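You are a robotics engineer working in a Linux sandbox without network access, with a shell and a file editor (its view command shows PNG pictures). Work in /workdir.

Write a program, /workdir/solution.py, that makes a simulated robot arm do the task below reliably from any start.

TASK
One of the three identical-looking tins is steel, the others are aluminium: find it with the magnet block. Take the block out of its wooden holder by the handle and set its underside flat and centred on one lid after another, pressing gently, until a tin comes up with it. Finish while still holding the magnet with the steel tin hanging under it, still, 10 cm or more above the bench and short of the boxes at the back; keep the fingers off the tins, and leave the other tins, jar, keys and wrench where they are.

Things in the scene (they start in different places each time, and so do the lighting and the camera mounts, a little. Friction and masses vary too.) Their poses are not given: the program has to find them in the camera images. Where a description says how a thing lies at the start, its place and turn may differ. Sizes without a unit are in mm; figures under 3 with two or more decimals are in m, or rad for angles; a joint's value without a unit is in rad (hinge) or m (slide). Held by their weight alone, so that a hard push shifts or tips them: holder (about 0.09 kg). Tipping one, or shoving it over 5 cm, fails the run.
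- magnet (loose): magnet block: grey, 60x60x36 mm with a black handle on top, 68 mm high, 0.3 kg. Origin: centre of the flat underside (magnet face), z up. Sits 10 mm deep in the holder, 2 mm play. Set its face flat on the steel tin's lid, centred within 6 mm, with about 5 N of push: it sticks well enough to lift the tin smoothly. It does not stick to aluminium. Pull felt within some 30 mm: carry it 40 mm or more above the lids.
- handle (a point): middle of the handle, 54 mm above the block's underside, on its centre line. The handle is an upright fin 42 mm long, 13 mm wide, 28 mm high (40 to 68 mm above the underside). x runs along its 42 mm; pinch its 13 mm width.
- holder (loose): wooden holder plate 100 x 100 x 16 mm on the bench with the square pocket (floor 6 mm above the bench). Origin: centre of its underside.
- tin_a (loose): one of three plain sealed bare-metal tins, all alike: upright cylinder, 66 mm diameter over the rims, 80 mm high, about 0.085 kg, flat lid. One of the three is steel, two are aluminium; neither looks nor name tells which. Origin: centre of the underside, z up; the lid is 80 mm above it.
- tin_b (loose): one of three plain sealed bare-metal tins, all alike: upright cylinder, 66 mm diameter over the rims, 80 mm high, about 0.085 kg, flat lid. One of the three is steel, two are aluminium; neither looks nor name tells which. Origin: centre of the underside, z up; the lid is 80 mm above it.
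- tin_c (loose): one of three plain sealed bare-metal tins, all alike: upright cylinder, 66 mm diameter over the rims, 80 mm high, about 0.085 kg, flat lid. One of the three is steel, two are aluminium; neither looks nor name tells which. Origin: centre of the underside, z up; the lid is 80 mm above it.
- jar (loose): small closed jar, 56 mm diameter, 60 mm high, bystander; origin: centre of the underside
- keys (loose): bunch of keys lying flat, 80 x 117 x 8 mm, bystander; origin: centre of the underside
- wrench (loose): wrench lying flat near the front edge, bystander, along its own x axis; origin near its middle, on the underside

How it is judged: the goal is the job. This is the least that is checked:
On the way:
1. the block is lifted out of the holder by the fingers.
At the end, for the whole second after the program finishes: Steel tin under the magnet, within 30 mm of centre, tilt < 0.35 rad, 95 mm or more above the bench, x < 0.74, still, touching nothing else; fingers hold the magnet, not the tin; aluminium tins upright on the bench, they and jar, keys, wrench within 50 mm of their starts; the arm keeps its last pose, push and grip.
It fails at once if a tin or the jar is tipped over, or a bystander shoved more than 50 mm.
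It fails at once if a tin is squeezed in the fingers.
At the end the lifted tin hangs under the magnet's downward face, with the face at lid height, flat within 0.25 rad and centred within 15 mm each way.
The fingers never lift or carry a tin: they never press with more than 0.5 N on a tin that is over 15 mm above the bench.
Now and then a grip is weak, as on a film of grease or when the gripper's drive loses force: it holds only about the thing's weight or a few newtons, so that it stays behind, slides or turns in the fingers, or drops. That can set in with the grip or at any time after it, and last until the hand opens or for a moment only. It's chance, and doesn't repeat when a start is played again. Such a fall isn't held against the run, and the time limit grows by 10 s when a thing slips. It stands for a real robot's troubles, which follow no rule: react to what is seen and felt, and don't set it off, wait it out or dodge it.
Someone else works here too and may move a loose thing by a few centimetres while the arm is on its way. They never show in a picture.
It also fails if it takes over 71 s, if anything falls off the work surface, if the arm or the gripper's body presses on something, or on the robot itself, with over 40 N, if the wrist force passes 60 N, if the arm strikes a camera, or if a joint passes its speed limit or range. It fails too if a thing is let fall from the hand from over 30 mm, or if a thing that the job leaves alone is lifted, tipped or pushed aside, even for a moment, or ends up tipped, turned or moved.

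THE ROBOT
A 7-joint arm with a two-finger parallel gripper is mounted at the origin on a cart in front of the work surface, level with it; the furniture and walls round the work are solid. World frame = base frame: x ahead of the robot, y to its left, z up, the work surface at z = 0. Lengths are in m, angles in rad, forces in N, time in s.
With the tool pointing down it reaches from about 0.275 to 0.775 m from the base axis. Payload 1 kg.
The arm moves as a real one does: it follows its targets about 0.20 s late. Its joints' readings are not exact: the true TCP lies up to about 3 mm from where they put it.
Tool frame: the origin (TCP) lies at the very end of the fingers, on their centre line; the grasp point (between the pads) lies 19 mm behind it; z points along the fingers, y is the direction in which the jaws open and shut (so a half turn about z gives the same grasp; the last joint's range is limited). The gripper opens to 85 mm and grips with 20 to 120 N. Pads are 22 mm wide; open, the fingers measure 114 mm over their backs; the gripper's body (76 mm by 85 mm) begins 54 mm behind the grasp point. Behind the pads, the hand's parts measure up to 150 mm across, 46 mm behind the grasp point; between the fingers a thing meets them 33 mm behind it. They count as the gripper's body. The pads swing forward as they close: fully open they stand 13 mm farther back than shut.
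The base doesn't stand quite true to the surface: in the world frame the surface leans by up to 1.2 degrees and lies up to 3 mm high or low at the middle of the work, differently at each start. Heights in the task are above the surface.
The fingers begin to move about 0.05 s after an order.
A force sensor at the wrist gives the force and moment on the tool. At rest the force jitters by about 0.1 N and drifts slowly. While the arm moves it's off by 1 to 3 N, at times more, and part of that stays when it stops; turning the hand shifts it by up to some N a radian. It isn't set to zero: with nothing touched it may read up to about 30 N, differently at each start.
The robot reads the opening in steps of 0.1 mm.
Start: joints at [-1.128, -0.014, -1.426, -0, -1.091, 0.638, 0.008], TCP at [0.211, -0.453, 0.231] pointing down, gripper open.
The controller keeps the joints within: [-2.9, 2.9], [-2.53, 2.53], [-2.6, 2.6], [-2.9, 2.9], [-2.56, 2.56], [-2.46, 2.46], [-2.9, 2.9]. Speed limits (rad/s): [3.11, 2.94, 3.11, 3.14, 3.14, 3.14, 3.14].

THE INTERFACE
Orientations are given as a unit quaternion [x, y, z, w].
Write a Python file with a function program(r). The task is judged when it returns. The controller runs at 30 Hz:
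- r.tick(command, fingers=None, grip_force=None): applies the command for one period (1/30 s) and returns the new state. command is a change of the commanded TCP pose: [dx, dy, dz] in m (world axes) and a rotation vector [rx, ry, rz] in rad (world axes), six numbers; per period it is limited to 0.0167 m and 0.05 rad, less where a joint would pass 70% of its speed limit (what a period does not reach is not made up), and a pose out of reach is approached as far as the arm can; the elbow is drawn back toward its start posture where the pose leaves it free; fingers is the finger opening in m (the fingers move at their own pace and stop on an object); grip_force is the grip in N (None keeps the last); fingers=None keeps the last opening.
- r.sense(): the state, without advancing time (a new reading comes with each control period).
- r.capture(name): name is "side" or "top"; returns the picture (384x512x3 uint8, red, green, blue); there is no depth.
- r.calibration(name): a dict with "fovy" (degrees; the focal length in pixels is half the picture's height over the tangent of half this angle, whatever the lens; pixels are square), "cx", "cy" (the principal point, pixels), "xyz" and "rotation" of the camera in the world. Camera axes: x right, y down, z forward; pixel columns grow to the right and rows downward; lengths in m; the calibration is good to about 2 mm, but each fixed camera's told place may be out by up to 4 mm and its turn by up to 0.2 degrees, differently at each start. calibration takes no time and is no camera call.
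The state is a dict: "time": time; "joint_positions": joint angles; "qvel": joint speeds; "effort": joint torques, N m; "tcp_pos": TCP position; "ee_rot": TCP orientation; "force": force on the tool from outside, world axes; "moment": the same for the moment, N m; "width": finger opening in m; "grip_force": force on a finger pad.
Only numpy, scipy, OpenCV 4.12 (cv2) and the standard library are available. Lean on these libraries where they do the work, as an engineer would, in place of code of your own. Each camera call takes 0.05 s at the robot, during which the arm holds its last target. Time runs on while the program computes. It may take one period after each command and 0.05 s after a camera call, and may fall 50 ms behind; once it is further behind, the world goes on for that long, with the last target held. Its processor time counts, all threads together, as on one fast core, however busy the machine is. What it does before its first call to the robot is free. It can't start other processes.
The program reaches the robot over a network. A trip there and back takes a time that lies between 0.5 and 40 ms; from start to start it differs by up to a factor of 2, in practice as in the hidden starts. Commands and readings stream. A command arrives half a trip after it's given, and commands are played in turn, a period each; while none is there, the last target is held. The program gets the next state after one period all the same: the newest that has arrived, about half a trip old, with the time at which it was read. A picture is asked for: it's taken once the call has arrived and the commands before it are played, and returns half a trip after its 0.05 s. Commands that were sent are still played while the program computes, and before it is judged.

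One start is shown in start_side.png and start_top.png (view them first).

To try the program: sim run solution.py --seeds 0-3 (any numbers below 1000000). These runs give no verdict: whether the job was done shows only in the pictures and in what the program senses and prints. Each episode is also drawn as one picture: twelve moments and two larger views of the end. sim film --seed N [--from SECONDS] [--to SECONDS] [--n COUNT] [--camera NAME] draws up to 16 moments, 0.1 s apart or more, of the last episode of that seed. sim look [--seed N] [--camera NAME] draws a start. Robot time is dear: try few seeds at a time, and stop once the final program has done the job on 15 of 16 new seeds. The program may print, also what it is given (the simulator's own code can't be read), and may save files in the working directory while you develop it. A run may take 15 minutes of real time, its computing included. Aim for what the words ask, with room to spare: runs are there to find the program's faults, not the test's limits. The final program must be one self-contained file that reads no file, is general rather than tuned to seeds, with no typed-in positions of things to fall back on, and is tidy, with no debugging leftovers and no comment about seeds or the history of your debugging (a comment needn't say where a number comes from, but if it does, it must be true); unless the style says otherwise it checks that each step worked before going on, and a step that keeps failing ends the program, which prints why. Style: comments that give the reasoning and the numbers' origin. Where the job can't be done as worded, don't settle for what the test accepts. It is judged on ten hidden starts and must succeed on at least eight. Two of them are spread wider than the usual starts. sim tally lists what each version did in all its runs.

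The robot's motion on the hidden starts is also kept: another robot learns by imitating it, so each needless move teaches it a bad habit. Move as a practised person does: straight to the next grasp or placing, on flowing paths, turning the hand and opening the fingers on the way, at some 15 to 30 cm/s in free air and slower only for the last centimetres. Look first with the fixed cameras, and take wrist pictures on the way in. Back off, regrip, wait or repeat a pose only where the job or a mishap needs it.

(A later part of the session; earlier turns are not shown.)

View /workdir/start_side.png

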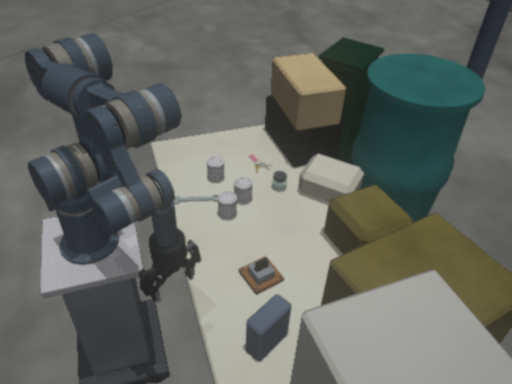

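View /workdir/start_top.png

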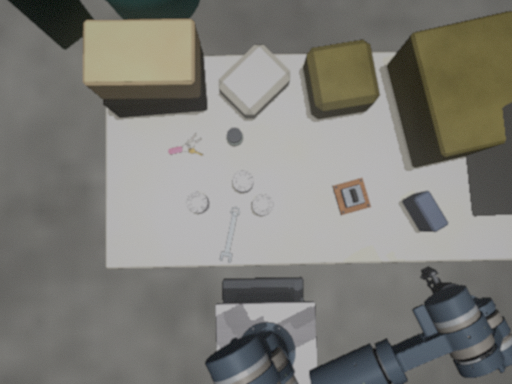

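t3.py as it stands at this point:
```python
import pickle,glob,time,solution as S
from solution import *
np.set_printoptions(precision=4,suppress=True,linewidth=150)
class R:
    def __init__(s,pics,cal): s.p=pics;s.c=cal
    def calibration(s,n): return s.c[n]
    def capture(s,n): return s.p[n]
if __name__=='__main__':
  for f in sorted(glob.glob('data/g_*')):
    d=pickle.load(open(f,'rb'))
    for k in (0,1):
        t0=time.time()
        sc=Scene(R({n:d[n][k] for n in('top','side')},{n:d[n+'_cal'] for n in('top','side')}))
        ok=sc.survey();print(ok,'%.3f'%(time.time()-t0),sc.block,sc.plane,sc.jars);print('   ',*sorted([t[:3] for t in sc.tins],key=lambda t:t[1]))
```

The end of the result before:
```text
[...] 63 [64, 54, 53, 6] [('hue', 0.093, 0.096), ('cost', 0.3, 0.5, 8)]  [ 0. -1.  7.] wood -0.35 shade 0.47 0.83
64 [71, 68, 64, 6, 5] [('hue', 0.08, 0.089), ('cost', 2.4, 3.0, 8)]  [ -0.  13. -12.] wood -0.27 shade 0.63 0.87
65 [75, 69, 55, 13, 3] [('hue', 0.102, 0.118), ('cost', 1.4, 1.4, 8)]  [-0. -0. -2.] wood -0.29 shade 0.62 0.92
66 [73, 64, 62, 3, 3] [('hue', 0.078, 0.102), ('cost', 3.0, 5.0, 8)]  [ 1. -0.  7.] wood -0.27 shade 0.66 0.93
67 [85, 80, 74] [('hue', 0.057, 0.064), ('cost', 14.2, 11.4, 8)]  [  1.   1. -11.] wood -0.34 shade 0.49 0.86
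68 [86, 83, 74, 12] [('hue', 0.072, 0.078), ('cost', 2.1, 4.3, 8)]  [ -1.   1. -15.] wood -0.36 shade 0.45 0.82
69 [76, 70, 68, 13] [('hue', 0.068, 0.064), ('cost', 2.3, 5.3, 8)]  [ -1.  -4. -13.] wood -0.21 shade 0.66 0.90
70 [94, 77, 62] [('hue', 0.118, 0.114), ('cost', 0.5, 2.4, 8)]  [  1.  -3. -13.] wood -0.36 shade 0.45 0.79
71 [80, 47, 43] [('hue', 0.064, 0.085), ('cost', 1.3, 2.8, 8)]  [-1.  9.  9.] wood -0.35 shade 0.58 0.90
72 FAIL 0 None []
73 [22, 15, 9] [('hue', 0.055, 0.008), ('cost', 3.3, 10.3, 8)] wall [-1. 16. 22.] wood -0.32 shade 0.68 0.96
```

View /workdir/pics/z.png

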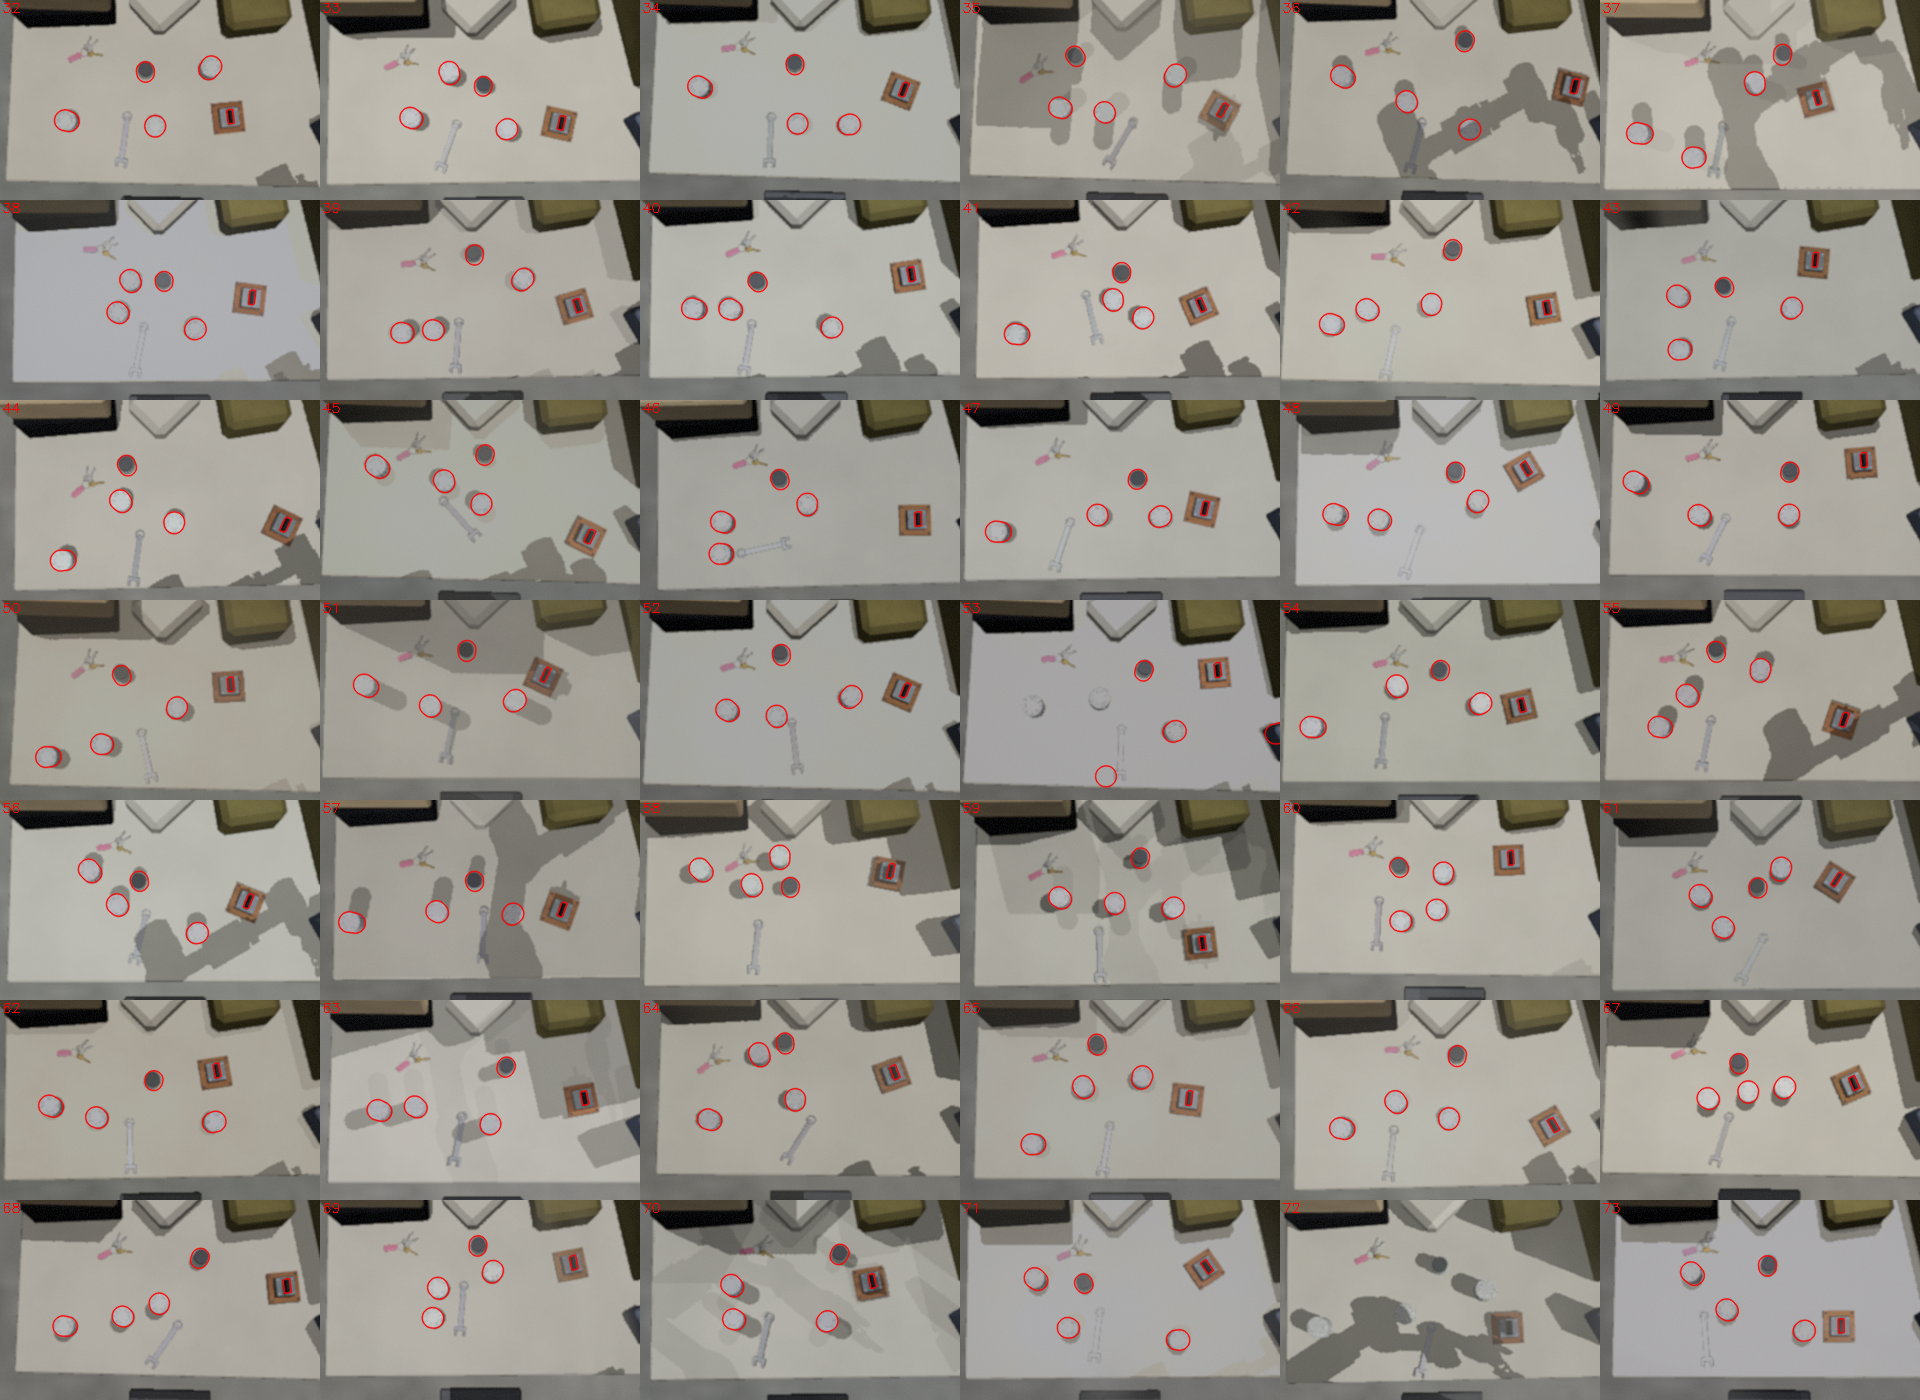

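```bash
cd /workdir; cat > t16.py <<'E'
from t3 import *
fs=sorted(glob.glob('data/g_*'));rows=[]
for i in (53,24,38):
    d=pickle.load(open(fs[i],'rb'));r=R({n:d[n][0] for n in('top','side')},{n:d[n+'_cal'] for n in('top','side')});sc=Scene(r);S.DBG.clear();sc.survey();print(S.DBG)
    top=sc.picture('top');w=np.s_[130:250,110:300]
    rims=top.rims(top.hue,.012,TIN_RADIUS,TIN_HEIGHT)+.7*top.rims(top.light,.04,TIN_RADIUS,TIN_HEIGHT)
    rows.append(np.hstack([np.clip(220+(top.light[w]-1)*1000,0,255),np.clip(128+top.hue[w]*2000,0,255),np.clip(100+rims[w]*400,0,255)]).astype('u1'))
cv2.imwrite('pics/z.png',cv2.resize(np.vstack(rows),None,fx=3.5,fy=3.5,interpolation=cv2.INTER_CUBIC))
E
python3 t16.py
```

View /workdir/pics/z.png

```text
[(0.52, None), (0.32, None), (0.29, 17, 18), (0.29, None), (0.29, 16, 12), (0.26, 15, 19), (0.24, 34, 19), (0.23, None), (0.23, 89, 6), (0.18, None), ('hue', 0.112, 0.069), ('cost', 7.3, 22.0, 7)]
[(0.52, None), (0.31, 68, 13), (0.29, None), (0.27, None), (0.21, 79, 16), (0.17, 73, 15), (0.14, None), (0.1, None), (0.06, None), (0.05, None), ('hue', 0.089, 0.092), ('cost', 2.8, 9.3, 8)]
[(0.45, None), (0.34, 71, 5), (0.32, 45, 5), (0.29, 21, 19), (0.28, 60, 4), (0.27, None), (0.26, None), (0.23, None), (0.19, None), (0.18, None), ('hue', 0.037, 0.051), ('cost', 5.3, 1.3, 8)]
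```

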